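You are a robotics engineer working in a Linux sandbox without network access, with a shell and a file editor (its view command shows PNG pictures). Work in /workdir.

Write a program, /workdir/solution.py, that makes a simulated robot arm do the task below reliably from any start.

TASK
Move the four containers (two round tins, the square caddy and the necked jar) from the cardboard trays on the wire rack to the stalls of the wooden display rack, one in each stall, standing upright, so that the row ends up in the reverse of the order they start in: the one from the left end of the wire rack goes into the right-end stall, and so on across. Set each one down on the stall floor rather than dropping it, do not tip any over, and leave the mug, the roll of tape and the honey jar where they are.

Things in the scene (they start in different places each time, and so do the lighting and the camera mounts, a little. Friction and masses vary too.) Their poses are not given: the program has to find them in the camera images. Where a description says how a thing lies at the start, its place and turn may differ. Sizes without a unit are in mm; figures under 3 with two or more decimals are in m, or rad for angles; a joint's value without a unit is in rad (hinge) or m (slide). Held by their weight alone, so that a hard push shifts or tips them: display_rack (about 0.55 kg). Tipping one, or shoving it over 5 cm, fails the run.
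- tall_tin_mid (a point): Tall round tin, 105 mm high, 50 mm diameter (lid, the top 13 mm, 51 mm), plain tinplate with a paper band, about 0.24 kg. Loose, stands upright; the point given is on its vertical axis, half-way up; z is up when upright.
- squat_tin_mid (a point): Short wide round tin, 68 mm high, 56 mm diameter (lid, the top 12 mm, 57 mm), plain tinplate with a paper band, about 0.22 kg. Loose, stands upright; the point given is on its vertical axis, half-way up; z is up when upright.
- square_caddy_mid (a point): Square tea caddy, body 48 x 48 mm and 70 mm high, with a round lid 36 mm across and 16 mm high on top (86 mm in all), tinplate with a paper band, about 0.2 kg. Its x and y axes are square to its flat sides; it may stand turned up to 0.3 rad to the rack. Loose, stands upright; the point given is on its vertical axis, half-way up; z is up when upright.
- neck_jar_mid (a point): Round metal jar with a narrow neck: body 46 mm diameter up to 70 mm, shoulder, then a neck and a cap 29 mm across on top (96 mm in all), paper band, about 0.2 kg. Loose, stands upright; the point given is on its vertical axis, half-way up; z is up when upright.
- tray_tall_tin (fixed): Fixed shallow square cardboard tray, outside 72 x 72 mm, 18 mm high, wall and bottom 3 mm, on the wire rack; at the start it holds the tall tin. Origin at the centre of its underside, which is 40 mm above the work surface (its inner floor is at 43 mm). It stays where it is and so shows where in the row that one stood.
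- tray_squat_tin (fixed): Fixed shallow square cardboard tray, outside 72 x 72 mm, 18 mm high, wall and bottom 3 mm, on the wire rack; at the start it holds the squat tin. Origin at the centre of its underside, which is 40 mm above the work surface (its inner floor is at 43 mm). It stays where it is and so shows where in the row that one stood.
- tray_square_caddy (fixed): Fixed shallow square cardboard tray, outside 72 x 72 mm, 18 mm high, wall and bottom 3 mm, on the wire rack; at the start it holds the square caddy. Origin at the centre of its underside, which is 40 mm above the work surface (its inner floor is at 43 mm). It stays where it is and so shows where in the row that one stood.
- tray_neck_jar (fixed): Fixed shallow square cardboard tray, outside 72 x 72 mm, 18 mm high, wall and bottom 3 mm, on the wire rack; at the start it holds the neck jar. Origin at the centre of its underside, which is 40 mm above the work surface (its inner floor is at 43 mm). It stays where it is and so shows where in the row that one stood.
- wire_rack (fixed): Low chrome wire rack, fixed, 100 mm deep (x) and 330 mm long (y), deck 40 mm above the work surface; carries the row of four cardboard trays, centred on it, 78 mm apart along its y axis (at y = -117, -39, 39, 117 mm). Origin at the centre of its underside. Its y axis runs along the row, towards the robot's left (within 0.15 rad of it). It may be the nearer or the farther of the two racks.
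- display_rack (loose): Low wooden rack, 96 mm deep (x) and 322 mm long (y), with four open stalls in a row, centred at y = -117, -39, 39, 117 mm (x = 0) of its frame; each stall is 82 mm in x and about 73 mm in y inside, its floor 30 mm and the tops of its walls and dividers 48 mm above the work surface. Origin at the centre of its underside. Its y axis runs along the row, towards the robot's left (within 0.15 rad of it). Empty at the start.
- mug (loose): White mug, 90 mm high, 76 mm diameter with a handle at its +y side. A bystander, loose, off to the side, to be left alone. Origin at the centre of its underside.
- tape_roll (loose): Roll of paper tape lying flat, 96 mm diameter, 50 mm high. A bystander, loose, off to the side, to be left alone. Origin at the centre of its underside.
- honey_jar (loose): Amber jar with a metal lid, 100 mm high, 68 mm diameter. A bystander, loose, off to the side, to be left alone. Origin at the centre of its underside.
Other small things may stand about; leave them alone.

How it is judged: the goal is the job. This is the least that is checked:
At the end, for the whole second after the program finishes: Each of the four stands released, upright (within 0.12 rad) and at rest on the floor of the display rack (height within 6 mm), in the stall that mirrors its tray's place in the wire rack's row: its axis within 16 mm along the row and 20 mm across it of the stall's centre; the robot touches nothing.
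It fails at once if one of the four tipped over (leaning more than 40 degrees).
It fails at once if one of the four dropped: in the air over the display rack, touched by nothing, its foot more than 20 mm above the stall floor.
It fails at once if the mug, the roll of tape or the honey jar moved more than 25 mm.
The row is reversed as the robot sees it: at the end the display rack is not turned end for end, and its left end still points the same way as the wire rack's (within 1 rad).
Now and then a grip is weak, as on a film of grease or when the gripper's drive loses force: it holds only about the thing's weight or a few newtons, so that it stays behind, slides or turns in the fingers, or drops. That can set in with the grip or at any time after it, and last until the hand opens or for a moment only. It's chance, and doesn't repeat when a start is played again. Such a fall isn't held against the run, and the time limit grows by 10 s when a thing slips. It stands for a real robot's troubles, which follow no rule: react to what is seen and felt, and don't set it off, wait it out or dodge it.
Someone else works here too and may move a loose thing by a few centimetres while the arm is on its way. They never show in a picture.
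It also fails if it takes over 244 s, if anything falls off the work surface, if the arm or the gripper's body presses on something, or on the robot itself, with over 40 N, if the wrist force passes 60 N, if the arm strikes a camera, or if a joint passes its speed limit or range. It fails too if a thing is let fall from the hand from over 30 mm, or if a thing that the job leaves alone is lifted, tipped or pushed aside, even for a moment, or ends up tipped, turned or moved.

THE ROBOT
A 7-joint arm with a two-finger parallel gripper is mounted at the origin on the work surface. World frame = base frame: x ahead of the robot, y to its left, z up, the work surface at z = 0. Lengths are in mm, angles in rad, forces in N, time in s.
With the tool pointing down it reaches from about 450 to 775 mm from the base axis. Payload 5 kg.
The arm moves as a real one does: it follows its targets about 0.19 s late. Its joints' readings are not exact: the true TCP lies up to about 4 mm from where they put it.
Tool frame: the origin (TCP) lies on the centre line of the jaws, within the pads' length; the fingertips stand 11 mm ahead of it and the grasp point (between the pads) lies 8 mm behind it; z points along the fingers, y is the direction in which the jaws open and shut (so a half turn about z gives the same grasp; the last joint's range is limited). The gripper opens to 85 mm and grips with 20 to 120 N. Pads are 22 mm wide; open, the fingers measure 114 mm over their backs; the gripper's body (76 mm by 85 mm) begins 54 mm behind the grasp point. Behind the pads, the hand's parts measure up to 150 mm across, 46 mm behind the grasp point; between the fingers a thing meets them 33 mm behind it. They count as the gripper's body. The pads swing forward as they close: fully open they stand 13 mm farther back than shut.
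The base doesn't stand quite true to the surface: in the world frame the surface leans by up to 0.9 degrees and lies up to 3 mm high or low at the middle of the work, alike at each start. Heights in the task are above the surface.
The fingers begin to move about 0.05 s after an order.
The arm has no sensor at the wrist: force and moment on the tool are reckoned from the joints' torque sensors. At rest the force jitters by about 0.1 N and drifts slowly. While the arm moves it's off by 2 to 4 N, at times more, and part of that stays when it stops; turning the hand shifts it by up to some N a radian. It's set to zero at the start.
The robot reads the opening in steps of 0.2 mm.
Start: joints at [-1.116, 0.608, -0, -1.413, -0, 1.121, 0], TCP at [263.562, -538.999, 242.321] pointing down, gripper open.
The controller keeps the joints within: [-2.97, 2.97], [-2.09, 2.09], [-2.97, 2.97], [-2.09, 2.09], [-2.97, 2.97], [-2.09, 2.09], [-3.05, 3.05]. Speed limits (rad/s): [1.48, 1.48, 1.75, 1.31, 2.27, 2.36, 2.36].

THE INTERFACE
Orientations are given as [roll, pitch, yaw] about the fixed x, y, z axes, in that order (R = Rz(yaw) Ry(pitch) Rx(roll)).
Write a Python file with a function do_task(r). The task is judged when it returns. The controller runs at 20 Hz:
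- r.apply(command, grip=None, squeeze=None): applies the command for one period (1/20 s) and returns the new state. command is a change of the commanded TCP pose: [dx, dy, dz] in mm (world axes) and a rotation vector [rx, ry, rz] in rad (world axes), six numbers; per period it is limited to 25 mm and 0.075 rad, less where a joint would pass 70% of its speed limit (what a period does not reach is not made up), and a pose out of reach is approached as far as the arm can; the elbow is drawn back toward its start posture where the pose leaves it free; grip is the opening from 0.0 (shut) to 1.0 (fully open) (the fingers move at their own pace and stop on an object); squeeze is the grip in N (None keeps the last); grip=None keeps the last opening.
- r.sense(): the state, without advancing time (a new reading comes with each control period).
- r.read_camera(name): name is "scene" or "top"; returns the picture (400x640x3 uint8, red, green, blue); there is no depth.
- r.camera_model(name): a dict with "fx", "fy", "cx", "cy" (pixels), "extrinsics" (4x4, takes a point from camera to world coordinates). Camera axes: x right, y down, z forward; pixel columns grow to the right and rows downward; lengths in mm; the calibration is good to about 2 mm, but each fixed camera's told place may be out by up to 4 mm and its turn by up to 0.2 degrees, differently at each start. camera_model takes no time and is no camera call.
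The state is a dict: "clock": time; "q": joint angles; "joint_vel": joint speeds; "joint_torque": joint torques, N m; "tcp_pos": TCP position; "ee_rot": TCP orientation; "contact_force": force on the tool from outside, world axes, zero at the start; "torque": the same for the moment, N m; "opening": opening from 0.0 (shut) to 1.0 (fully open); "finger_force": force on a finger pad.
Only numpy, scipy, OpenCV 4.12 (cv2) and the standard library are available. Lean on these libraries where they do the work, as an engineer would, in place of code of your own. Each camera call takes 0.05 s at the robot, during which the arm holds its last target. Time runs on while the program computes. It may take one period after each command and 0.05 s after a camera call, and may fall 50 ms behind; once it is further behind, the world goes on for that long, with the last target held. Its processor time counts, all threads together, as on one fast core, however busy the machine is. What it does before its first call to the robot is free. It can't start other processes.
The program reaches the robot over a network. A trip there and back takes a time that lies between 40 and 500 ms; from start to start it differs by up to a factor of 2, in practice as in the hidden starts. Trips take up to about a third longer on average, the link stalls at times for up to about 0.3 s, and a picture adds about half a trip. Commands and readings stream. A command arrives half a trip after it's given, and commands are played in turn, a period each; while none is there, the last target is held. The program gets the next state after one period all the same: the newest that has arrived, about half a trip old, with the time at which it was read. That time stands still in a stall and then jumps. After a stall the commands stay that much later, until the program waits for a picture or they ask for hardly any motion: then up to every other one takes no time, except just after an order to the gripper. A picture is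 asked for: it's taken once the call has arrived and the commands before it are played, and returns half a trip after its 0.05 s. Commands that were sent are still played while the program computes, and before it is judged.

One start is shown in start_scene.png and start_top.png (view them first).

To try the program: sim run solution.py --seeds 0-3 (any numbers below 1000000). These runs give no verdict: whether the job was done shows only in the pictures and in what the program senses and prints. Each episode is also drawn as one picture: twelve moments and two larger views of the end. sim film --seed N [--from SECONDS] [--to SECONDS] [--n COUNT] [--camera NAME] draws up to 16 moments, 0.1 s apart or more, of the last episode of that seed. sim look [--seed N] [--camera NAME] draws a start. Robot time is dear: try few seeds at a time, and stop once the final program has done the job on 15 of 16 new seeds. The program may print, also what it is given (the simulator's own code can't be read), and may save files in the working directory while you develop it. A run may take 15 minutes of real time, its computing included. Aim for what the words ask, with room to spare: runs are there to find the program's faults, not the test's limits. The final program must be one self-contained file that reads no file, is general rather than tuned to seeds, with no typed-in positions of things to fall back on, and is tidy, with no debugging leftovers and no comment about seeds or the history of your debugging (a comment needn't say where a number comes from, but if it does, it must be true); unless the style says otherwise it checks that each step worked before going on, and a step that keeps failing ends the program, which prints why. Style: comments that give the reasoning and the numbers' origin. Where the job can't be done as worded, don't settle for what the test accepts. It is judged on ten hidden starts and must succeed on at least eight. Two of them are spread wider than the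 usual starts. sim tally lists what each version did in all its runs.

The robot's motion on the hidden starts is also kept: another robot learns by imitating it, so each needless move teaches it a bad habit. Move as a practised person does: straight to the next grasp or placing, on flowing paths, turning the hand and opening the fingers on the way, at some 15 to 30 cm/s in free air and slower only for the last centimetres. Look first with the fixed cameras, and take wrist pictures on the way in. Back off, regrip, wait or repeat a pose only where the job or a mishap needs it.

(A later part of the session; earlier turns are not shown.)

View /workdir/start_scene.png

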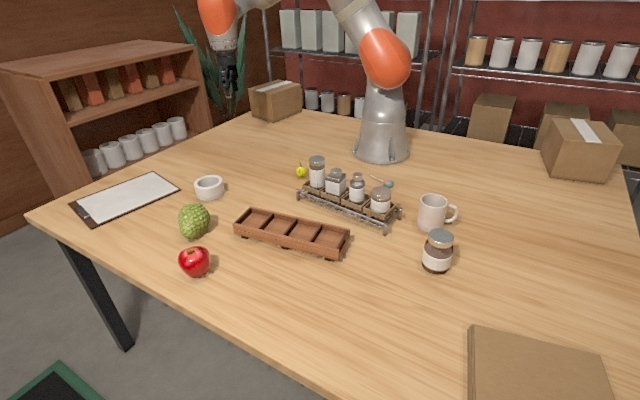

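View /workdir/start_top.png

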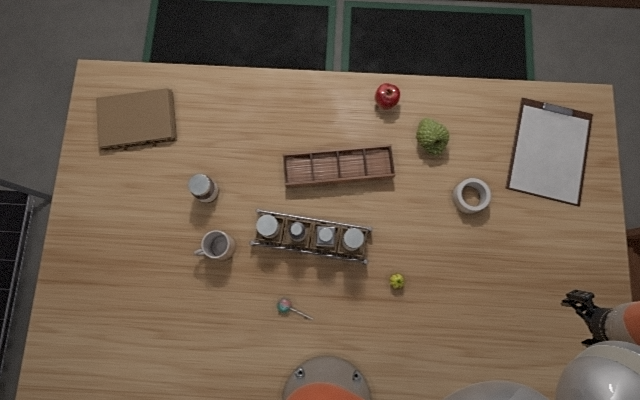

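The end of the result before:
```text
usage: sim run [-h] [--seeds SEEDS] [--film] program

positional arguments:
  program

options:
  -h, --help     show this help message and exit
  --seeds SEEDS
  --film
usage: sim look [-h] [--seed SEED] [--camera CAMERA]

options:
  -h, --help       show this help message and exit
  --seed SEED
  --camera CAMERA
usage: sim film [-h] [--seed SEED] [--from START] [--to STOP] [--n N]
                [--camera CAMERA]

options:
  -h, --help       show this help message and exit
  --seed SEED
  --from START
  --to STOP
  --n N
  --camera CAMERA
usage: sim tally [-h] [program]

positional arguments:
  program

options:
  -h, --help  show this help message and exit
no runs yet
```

```bash
cd /workdir; mkdir -p data; cat > probe.py <<'E'
import numpy as np, pickle, os, time
def do_task(r):
    d={'s':r.sense()}
    for c in ('top','scene'):
        d[c+'_m']=r.camera_model(c)
        d[c]=[r.read_camera(c) for _ in range(2)]
        print(r.sense()['clock'])
    print(d['s'],d['top_m'],d['scene_m'])
    n=len(os.listdir('/workdir/data'))
    pickle.dump(d,open('/workdir/data/p%03d.pkl'%n,'wb'))
E
time sim run probe.py --seeds 0-1; ls data pics
```

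```text
seed 0: ran (3.6 s)
  peaks (forces smoothed over 0.04 s; joint_speed as a share of its limit): {'wrist_N': 0.03, 'joint_speed': 0.0}
  printed:
    1.0
    2.1333
    {'clock': 0.0, 'q': array([-1.11602041e+00,  6.07788859e-01,  3.89813318e-05, -1.41319191e+00,
            5.01027729e-08,  1.12054670e+00,  3.82749936e-05]), 'joint_vel': array([-6.04868870e-04, -1.68300091e-04, -5.73587740e-04, -1.74190777e-04,
            2.38051178e-04,  8.68157518e-06,  2.63649122e-04]), 'joint_torque': array([ 2.09771614e-01, -5.84353287e+01, -3.58730774e-01,  2.39075600e+01,
           -6.48392371e-01,  1.36930989e-02,  4.02839276e-02]), 'tcp_pos': array([ 263.57978324, -539.01337463,  242.33069428]), 'ee_rot': array([-3.14157035e+00, -6.51854231e-05, -1.11602671e+00]), 'contact_force': array([0., 0., 0.]), 'torque': array([-0.00350954, -0.0022701 , -0.00527891]), 'finger_force': 0.0, 'opening': 1.000304449648712} {'fx': 423.0751454272801, 'fy': 423.0751454272801, 'cx': 318.86554941334373, 'cy': 198.49539863076677, 'extrinsics': array([[-2.44912398e-02, -9.78856878e-01,  2.03074841e-01,
             3.14514719e+02],
           [-9.99688906e-01,  2.30214429e-02, -9.59706783e-03,
             3.87121348e+01],
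           [ 4.71908002e-03, -2.03246710e-01, -9.79116186e-01,
             1.20156662e+03],
           [ 0.00000000e+00,  0.00000000e+00,  0.00000000e+00,
             1.00000000e+00]])} {'fx': 345.6030661149653, 'fy': 345.6030661149653, 'cx': 322.7589404096987, 'cy': 199.7838134587033, 'extrinsics': array([[-5.13009864e-01,  4.88335964e-01, -7.05938288e-01,
             1.26420259e+03],
           [ 8.58381128e-01,  2.93431874e-01, -4.20808240e-01,
             4.78569102e+02],
           [ 1.64899732e-03, -8.21842882e-01, -5.69711821e-01,
             6.64040198e+02],
           [ 0.00000000e+00,  0.00000000e+00,  0.00000000e+00,
             1.00000000e+00]])}
seed 1: ran (3.73 s)
  peaks (forces smoothed over 0.04 s; joint_speed as a share of its limit): {'wrist_N': 0.03, 'joint_speed': 0.0}
  printed:
    1.0083
    2.2333
    {'clock': 0.0, 'q': array([-1.11599585e+00,  6.07811364e-01,  4.73474346e-06, -1.41321635e+00,
            6.98708660e-06,  1.12061165e+00, -1.02632423e-05]), 'joint_vel': array([-5.01440287e-04,  9.43714777e-05,  7.75839005e-04,  4.37687648e-04,
            3.26834971e-04, -5.28193517e-04,  4.66284569e-04]), 'joint_torque': array([ 2.15648549e-01, -5.83915987e+01, -3.37708179e-01,  2.39596156e+01,
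           -6.09438261e-01,  3.04884743e-02,  3.95992338e-02]), 'tcp_pos': array([ 263.56305881, -538.98516888,  242.30838776]), 'ee_rot': array([-3.14158366e+00,  4.67166687e-05, -1.11598474e+00]), 'contact_force': array([0., 0., 0.]), 'torque': array([ 0.00520928, -0.01191858,  0.00352623]), 'finger_force': 0.0, 'opening': 1.000304449648712} {'fx': 423.0751454272801, 'fy': 423.0751454272801, 'cx': 318.86554941334373, 'cy': 198.49539863076677, 'extrinsics': array([[-4.05603360e-02, -9.76696815e-01,  2.10756235e-01,
             2.99515864e+02],
           [-9.99176109e-01,  3.99434498e-02, -7.18497604e-03,
             4.86828472e+01],
           [-1.40078787e-03, -2.10874020e-01, -9.77512243e-01,
             1.22416935e+03],
           [ 0.00000000e+00,  0.00000000e+00,  0.00000000e+00,
             1.00000000e+00]])} {'fx': 345.6030661149653, 'fy': 345.6030661149653, 'cx': 322.7589404096987, 'cy': 199.7838134587033, 'extrinsics': array([[-4.83866381e-01,  4.84772176e-01, -7.28607756e-01,
             1.26607672e+03],
           [ 8.75140313e-01,  2.69610137e-01, -4.01795728e-01,
             4.56324874e+02],
           [ 1.66064807e-03, -8.32049465e-01, -5.54698955e-01,
             6.27727947e+02],
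           [ 0.00000000e+00,  0.00000000e+00,  0.00000000e+00,
             1.00000000e+00]])}
2 run
data:
p000.pkl
p001.pkl

pics:

real	0m5.913s
user	0m0.027s
sys	0m0.000s
```

```bash
cd /workdir; sed -i "s/    print(d\['s'\].*//" probe.py; sim run probe.py --seeds 2-13 | grep -c ran; cat > view.py <<'E'
import pickle,glob,cv2,numpy as np
fs=sorted(glob.glob('data/p*.pkl'))
for cam in ('top','scene'):
    ims=[pickle.load(open(f,'rb'))[cam][0][:,:,::-1] for f in fs[:12]]
    cv2.imwrite(f'pics/all_{cam}.png',np.vstack([np.hstack(ims[i:i+3]) for i in range(0,12,3)]))
E
python3 view.py
```

View /workdir/pics/all_top.png

View /workdir/pics/all_scene.png

```text
12
```

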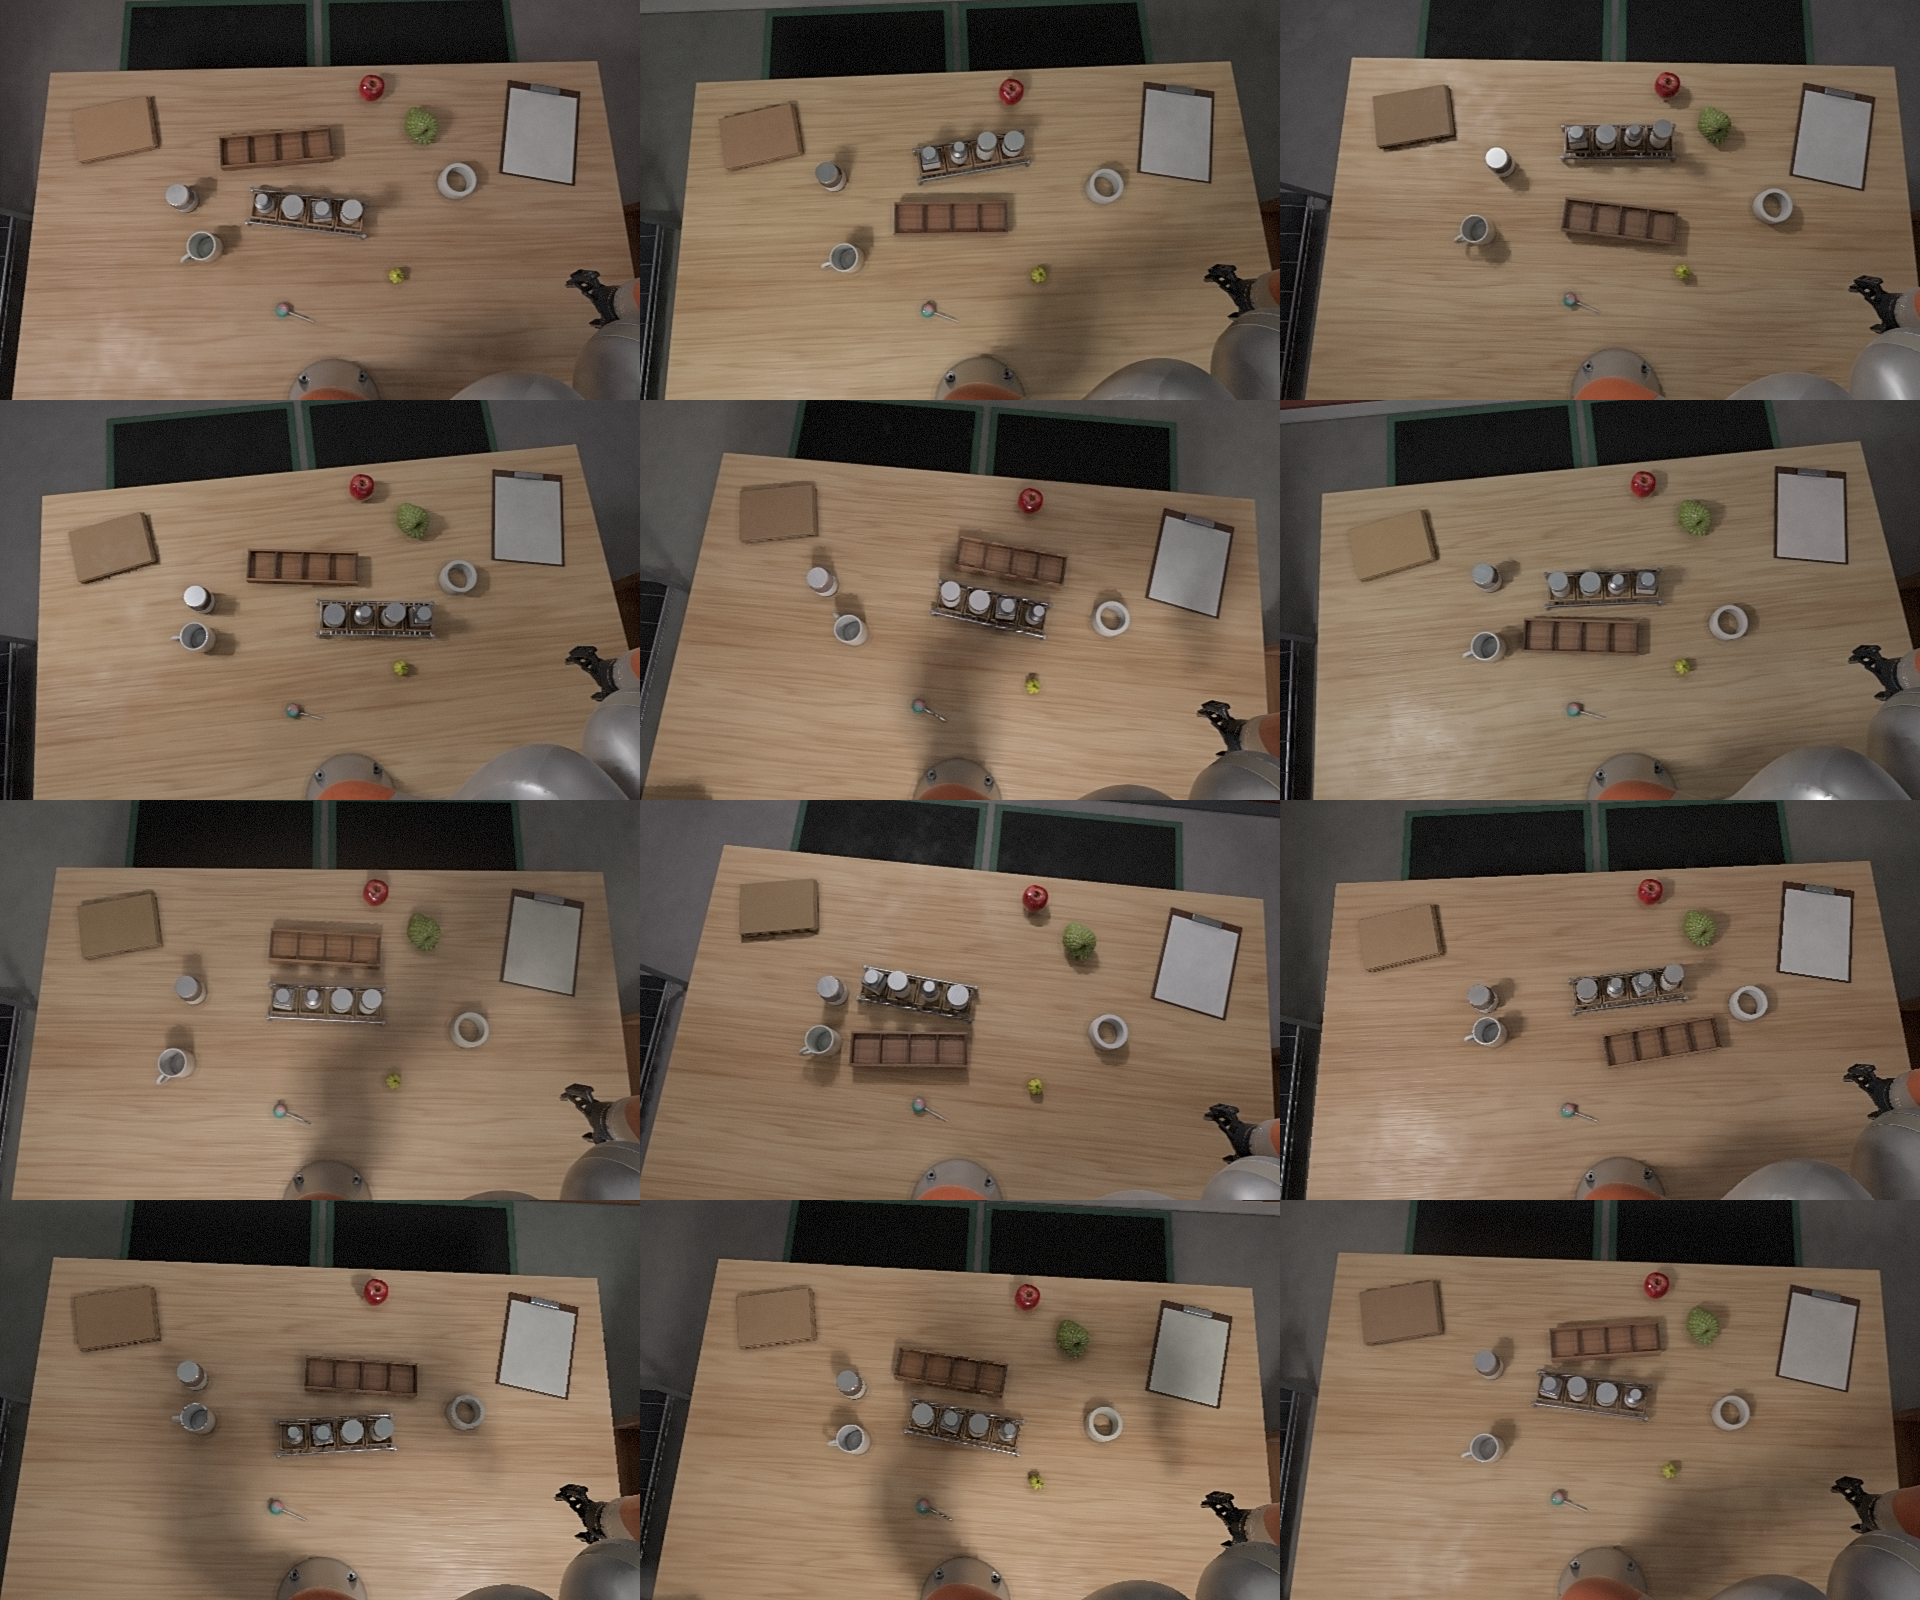

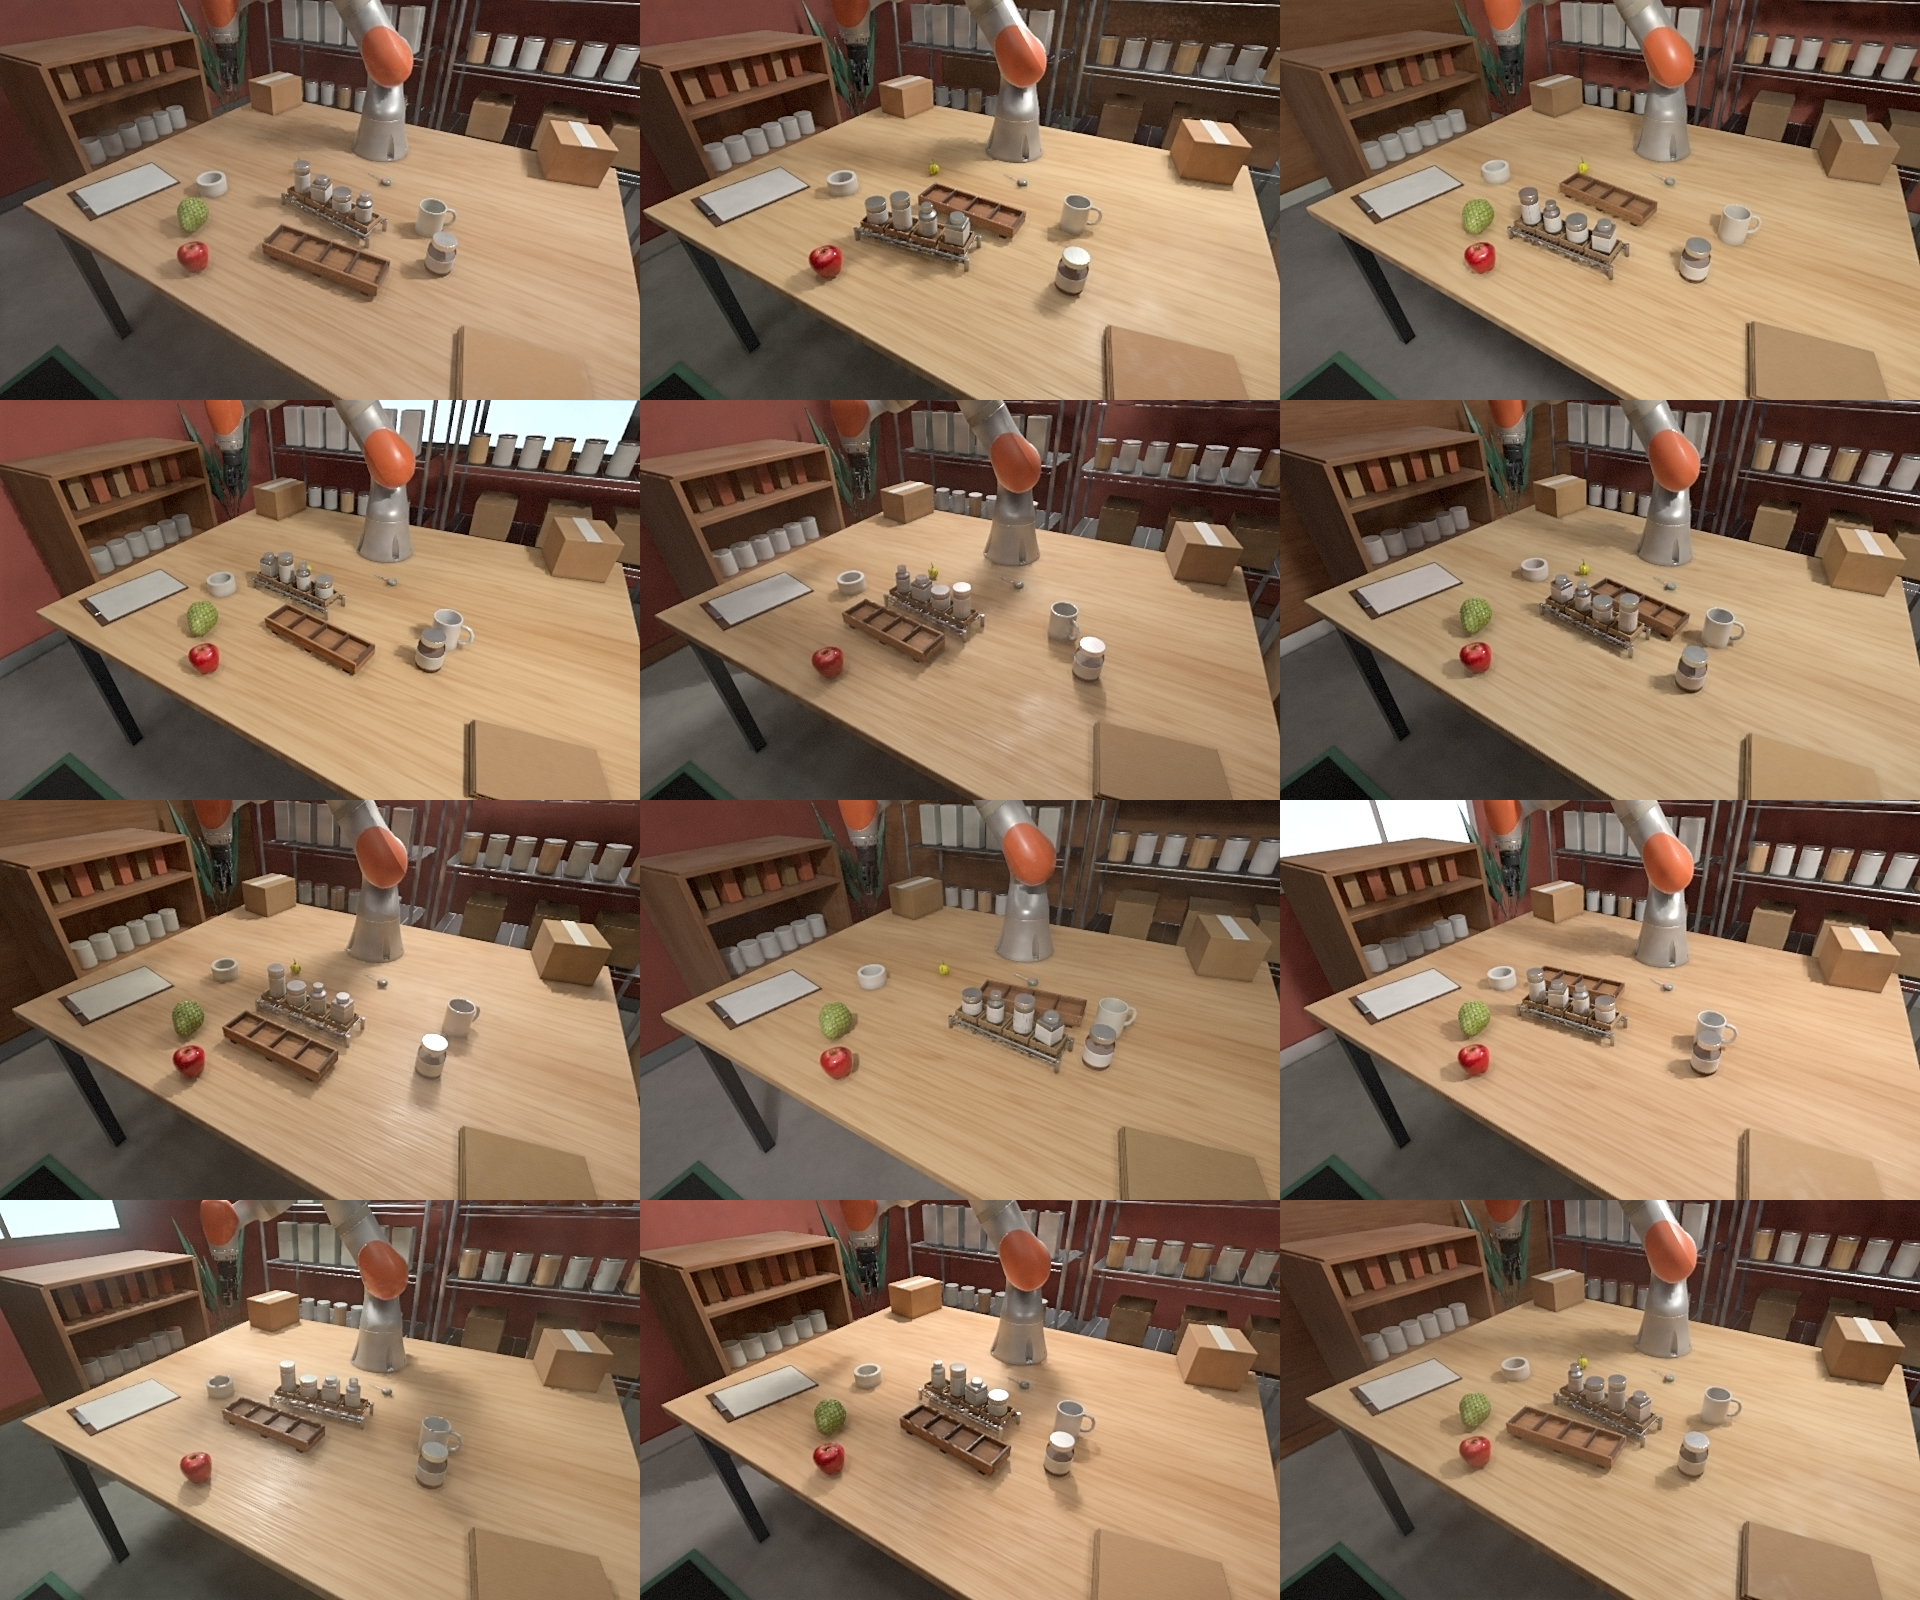

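```bash
cd /workdir; cat > view2.py <<'E'
import pickle,glob,cv2,numpy as np
fs=sorted(glob.glob('data/p*.pkl'))
def proj(m,P):
    T=np.linalg.inv(m['extrinsics']);c=T[:3,:3]@P+T[:3,3];return int(m['fx']*c[0]/c[2]+m['cx']),int(m['fy']*c[1]/c[2]+m['cy'])
for cam in ('top','scene'):
    ims=[]
    for f in fs[:6]:
        d=pickle.load(open(f,'rb'));u,v=proj(d[cam+'_m'],np.array([610,0,40.]))
        ims.append(cv2.resize(d[cam][0][v-65:v+65,u-100:u+100,::-1],None,fx=5,fy=5,interpolation=cv2.INTER_CUBIC))
    cv2.imwrite(f'pics/z_{cam}.png',np.vstack([np.hstack(ims[i:i+2]) for i in range(0,6,2)]))
E
python3 view2.py
```

View /workdir/pics/z_top.png

View /workdir/pics/z_scene.png

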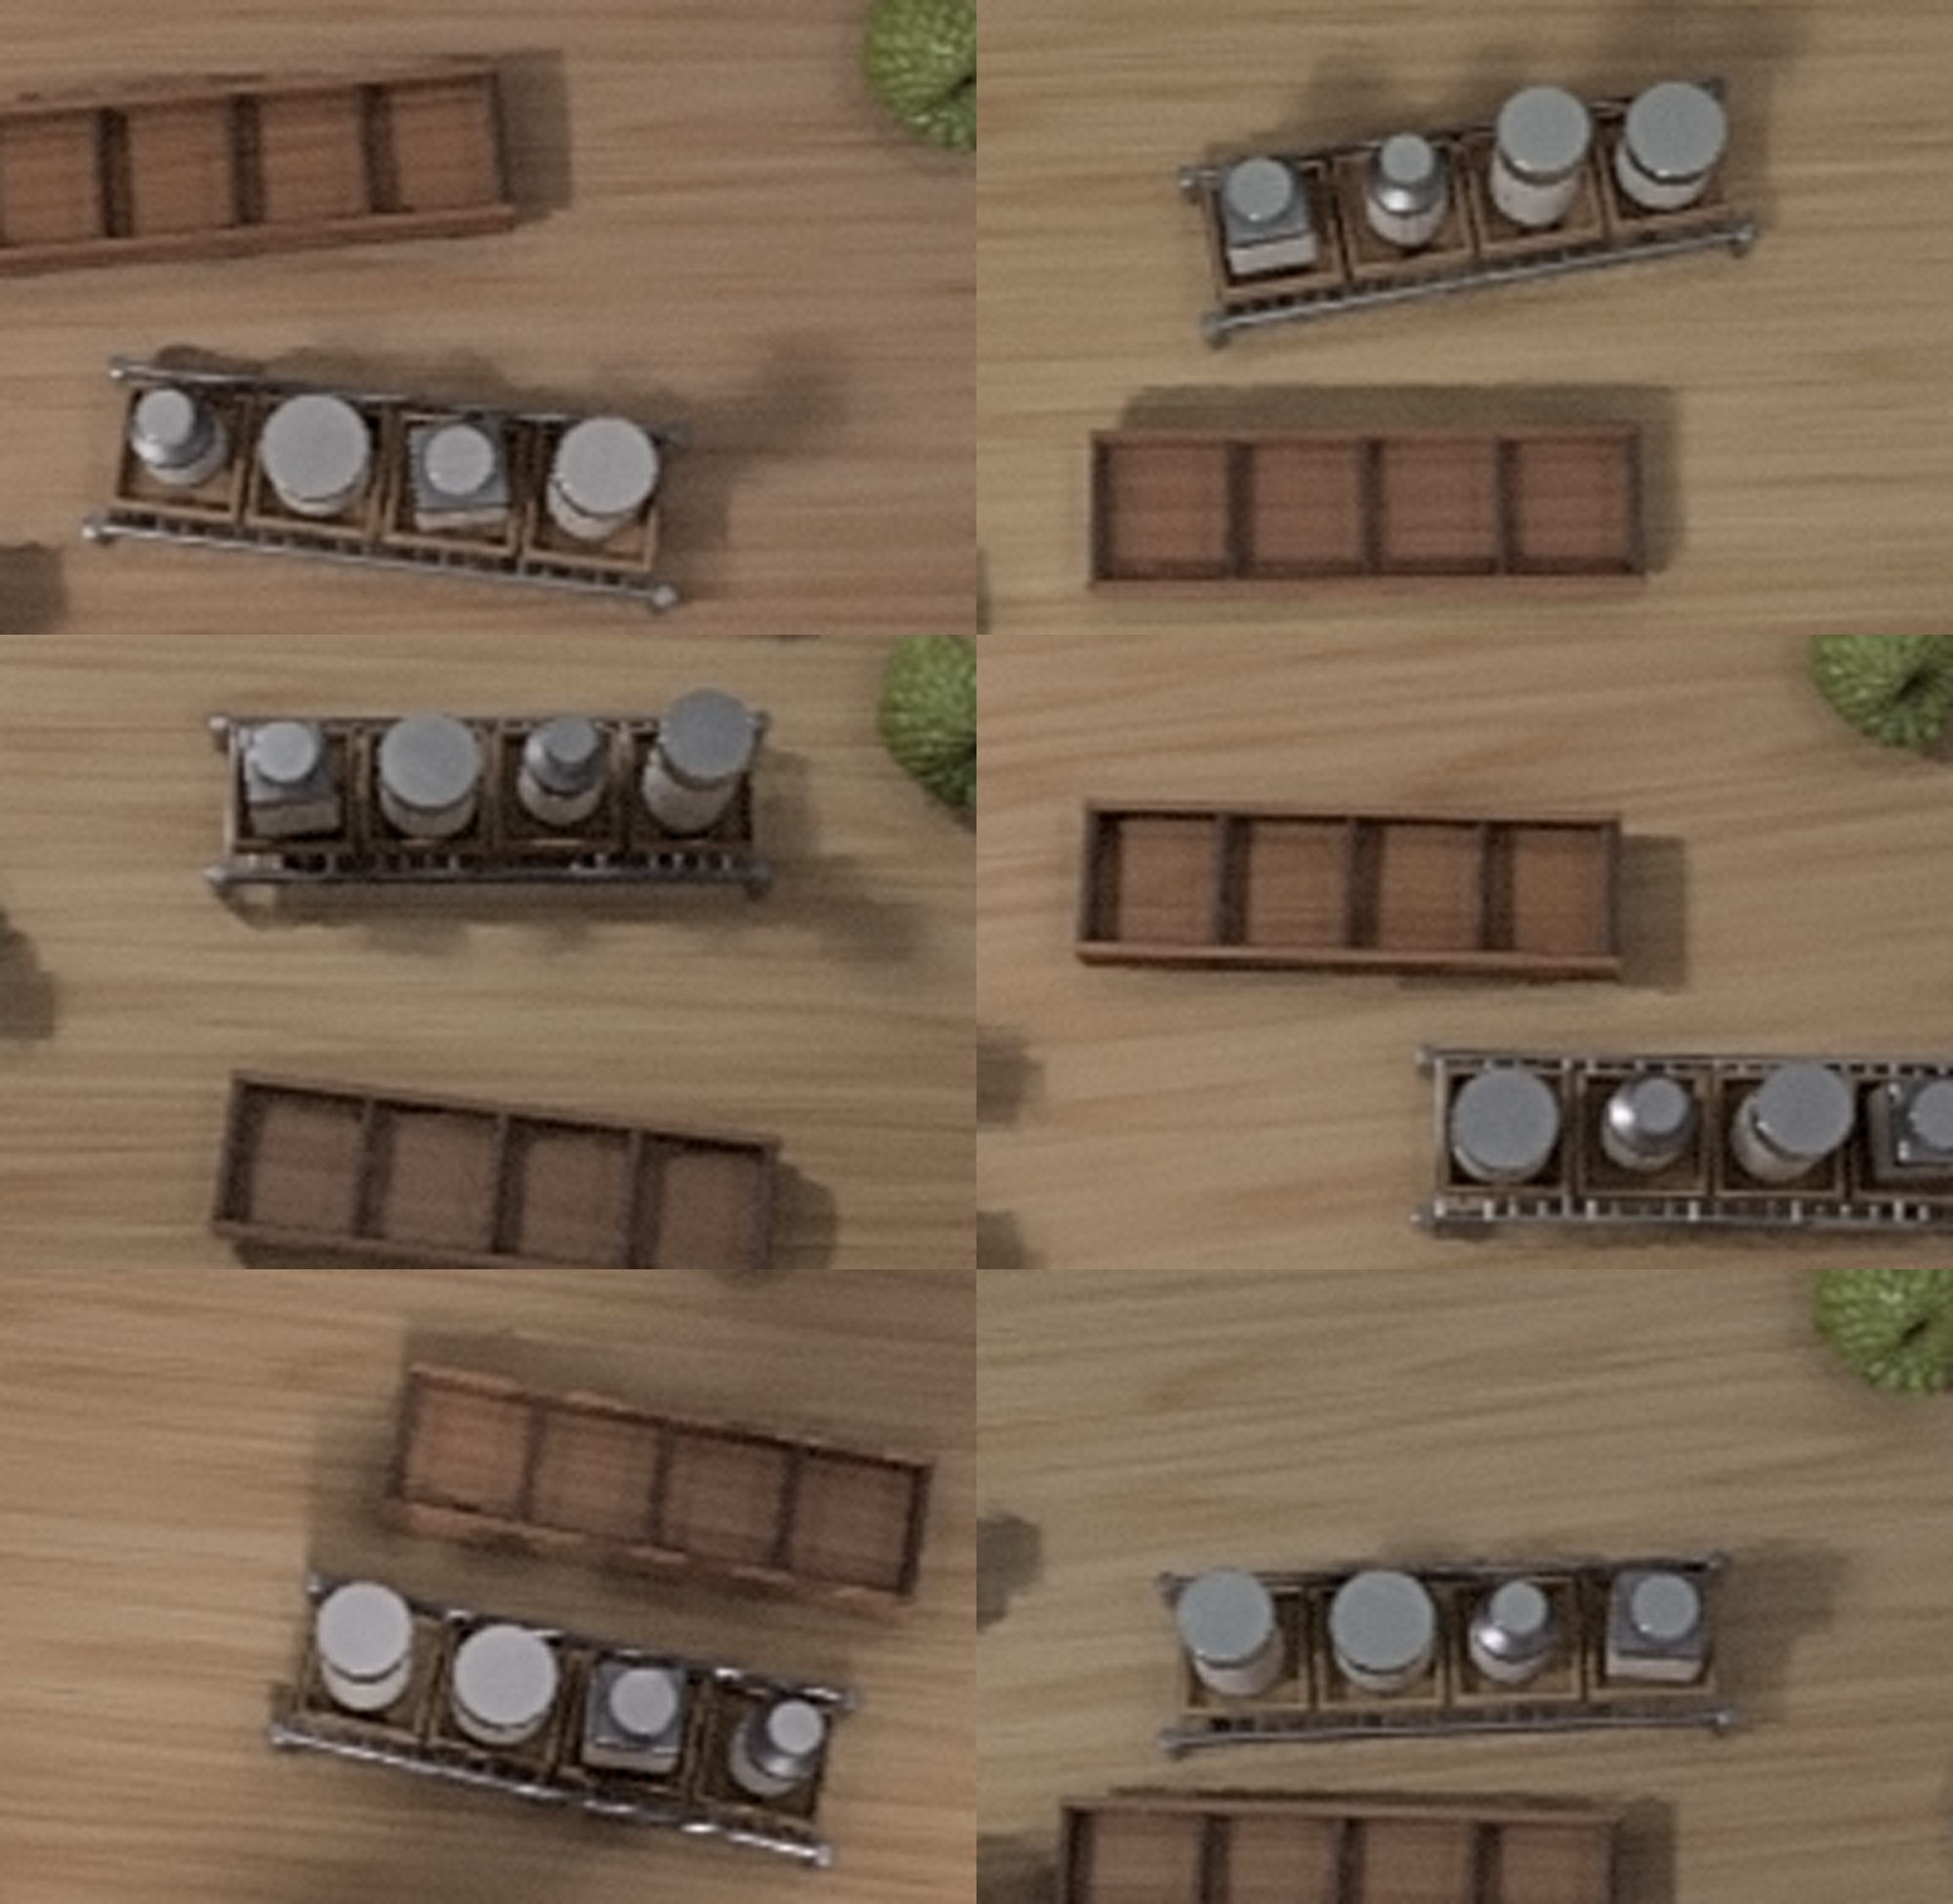

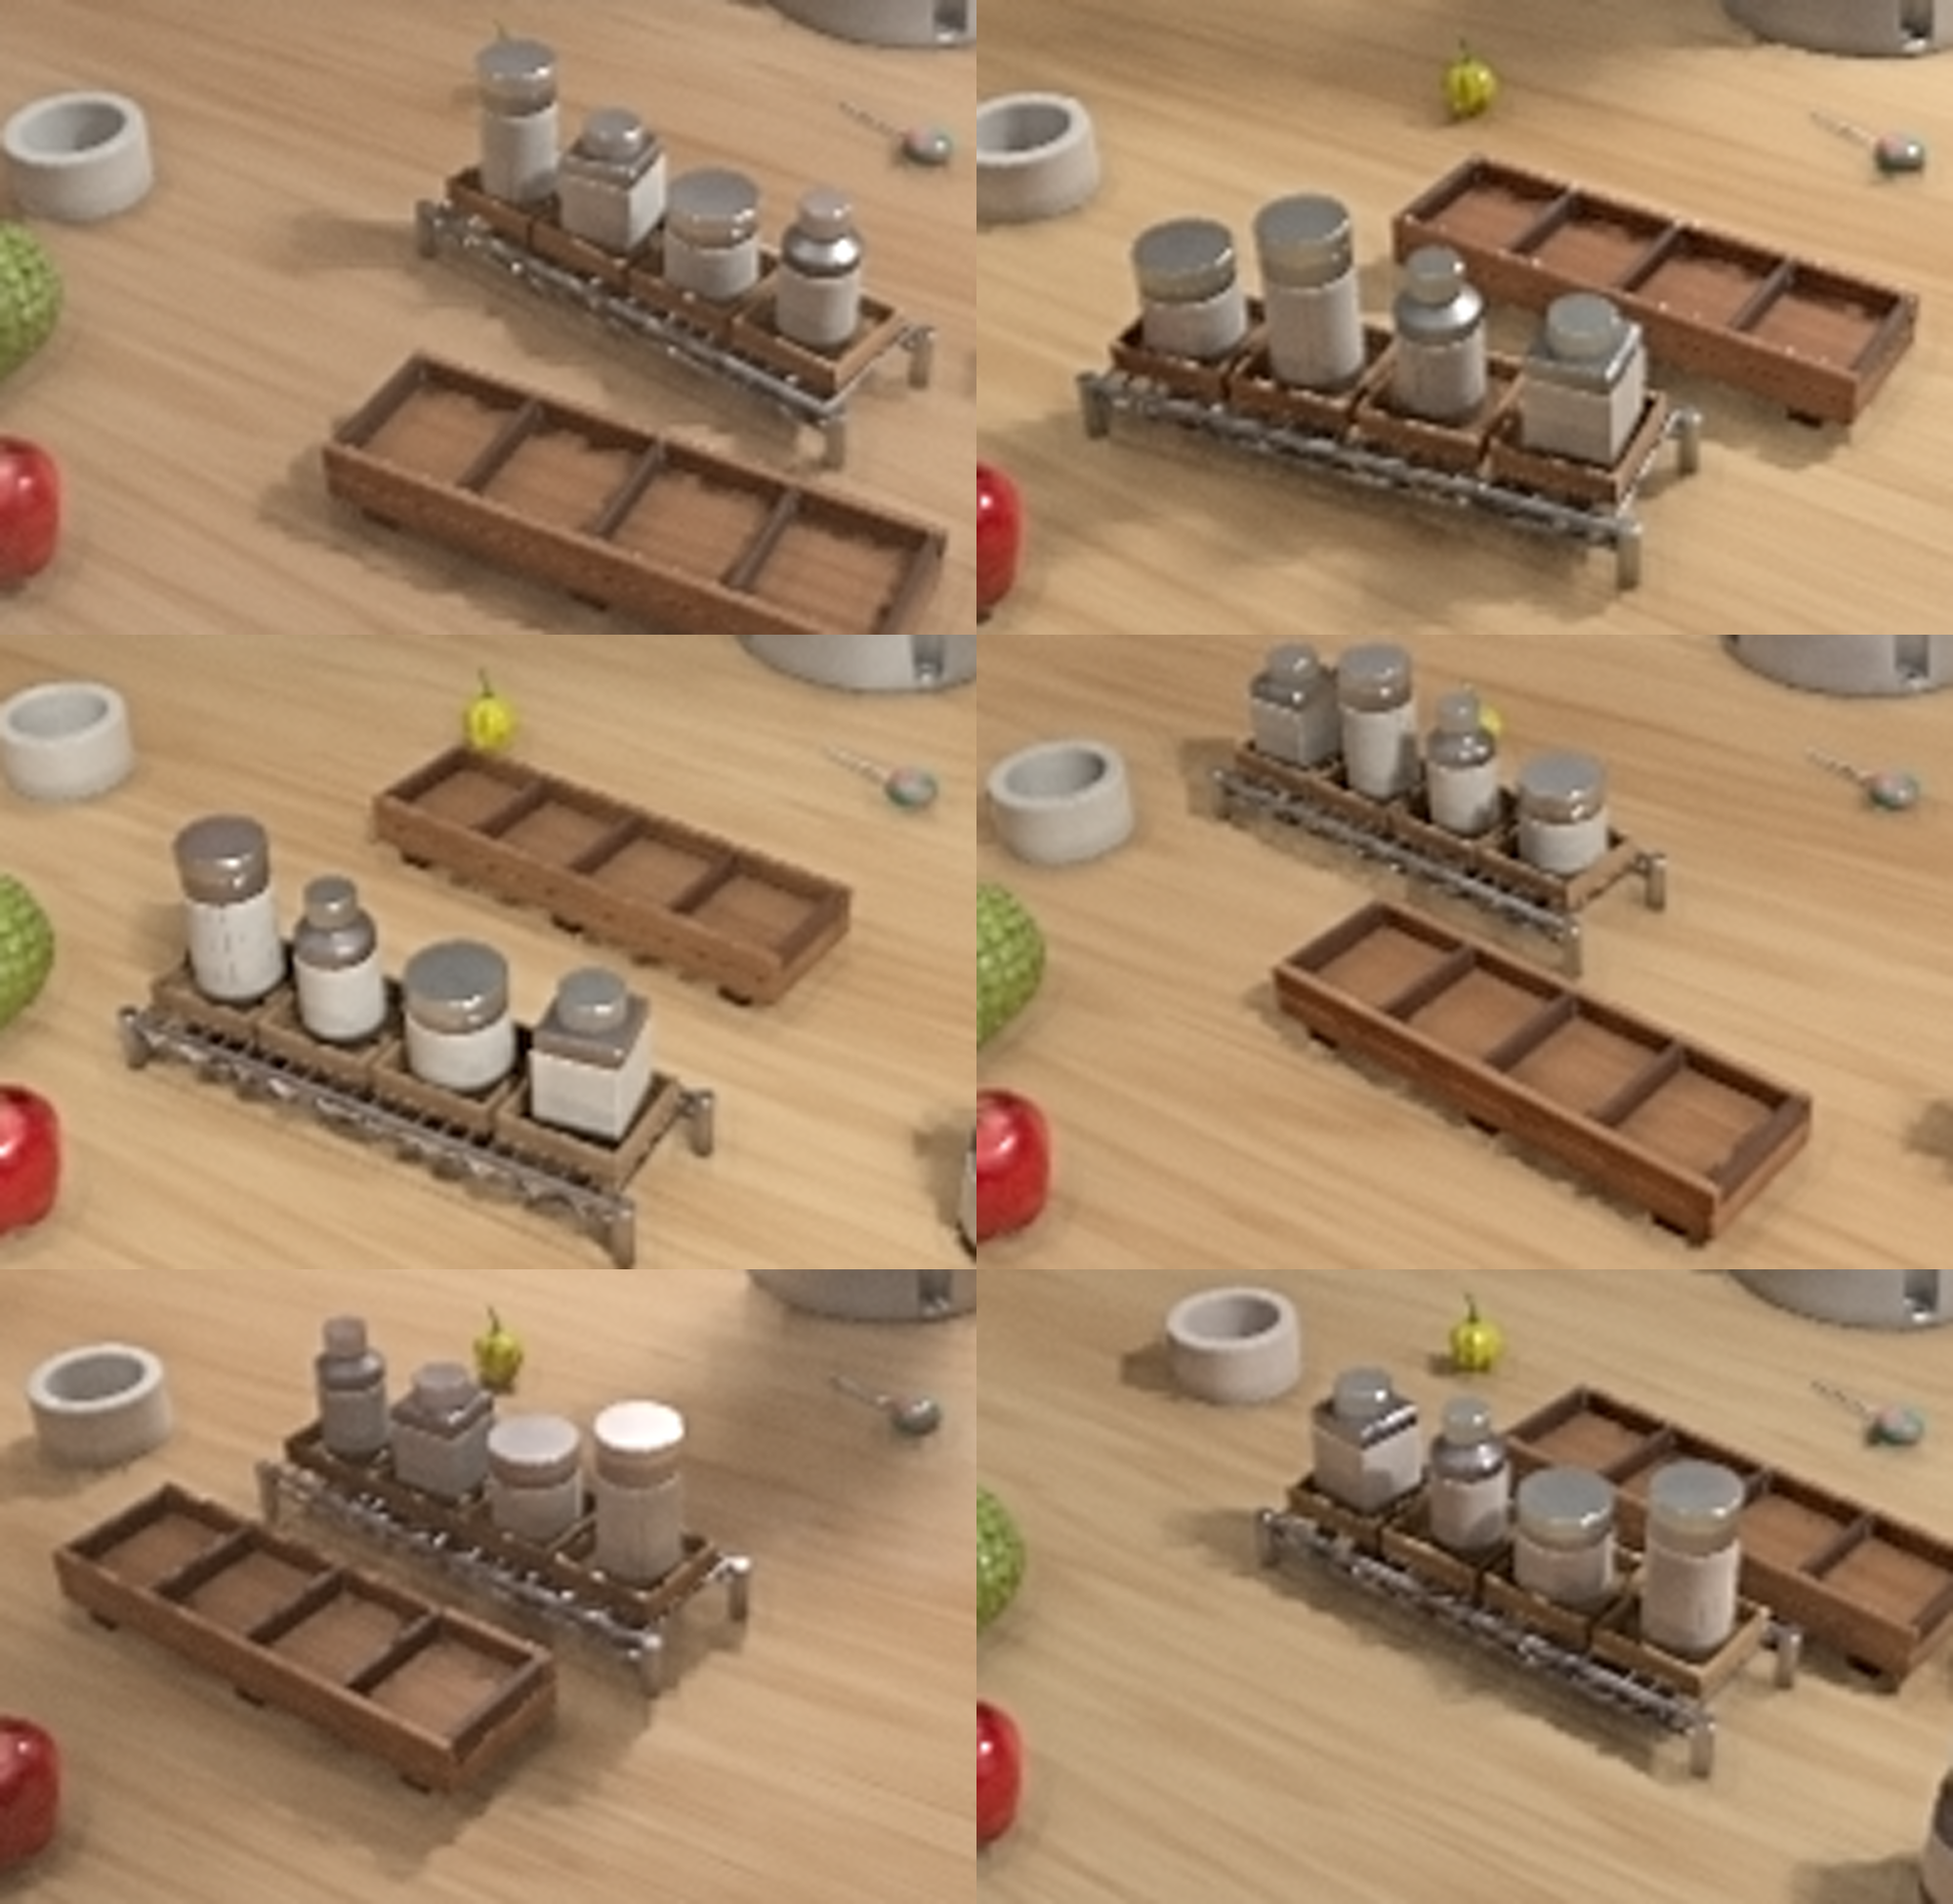

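```bash
cd /workdir; cat > view3.py <<'E'
import pickle,glob,cv2,numpy as np
fs=sorted(glob.glob('data/p*.pkl'))
def proj(m,P):
    T=np.linalg.inv(m['extrinsics']);c=T[:3,:3]@P+T[:3,3];return int(m['fx']*c[0]/c[2]+m['cx']),int(m['fy']*c[1]/c[2]+m['cy'])
rows=[]
for i in (0,2,4,7,9):
  row=[]
  for cam in ('top','scene'):
    d=pickle.load(open(fs[i],'rb'));u,v=proj(d[cam+'_m'],np.array([610,0,40.]))
    im=np.log(d[cam][0][v-65:v+65,u-100:u+100].astype(np.float32)+4)
    for a in ((im[...,0]-im[...,1])*500,(im[...,0]-im[...,2])*250):
        row.append(cv2.resize(np.clip(a,0,255).astype(np.uint8),None,fx=2.5,fy=2.5,interpolation=cv2.INTER_CUBIC))
    print(np.std(d[cam][0].astype(float)-d[cam][1])/1.41)
  rows.append(np.hstack(row))
cv2.imwrite('pics/chroma.png',np.vstack(rows))
E
python3 view3.py
```

View /workdir/pics/chroma.png

```text
2.6678879557697144
1.8783163978150268
2.606686481879072
1.7833628994950834
2.768380952175447
1.9426821453543601
2.329965694108278
1.7382882719227384
3.154212177951053
1.6263091746849603
```

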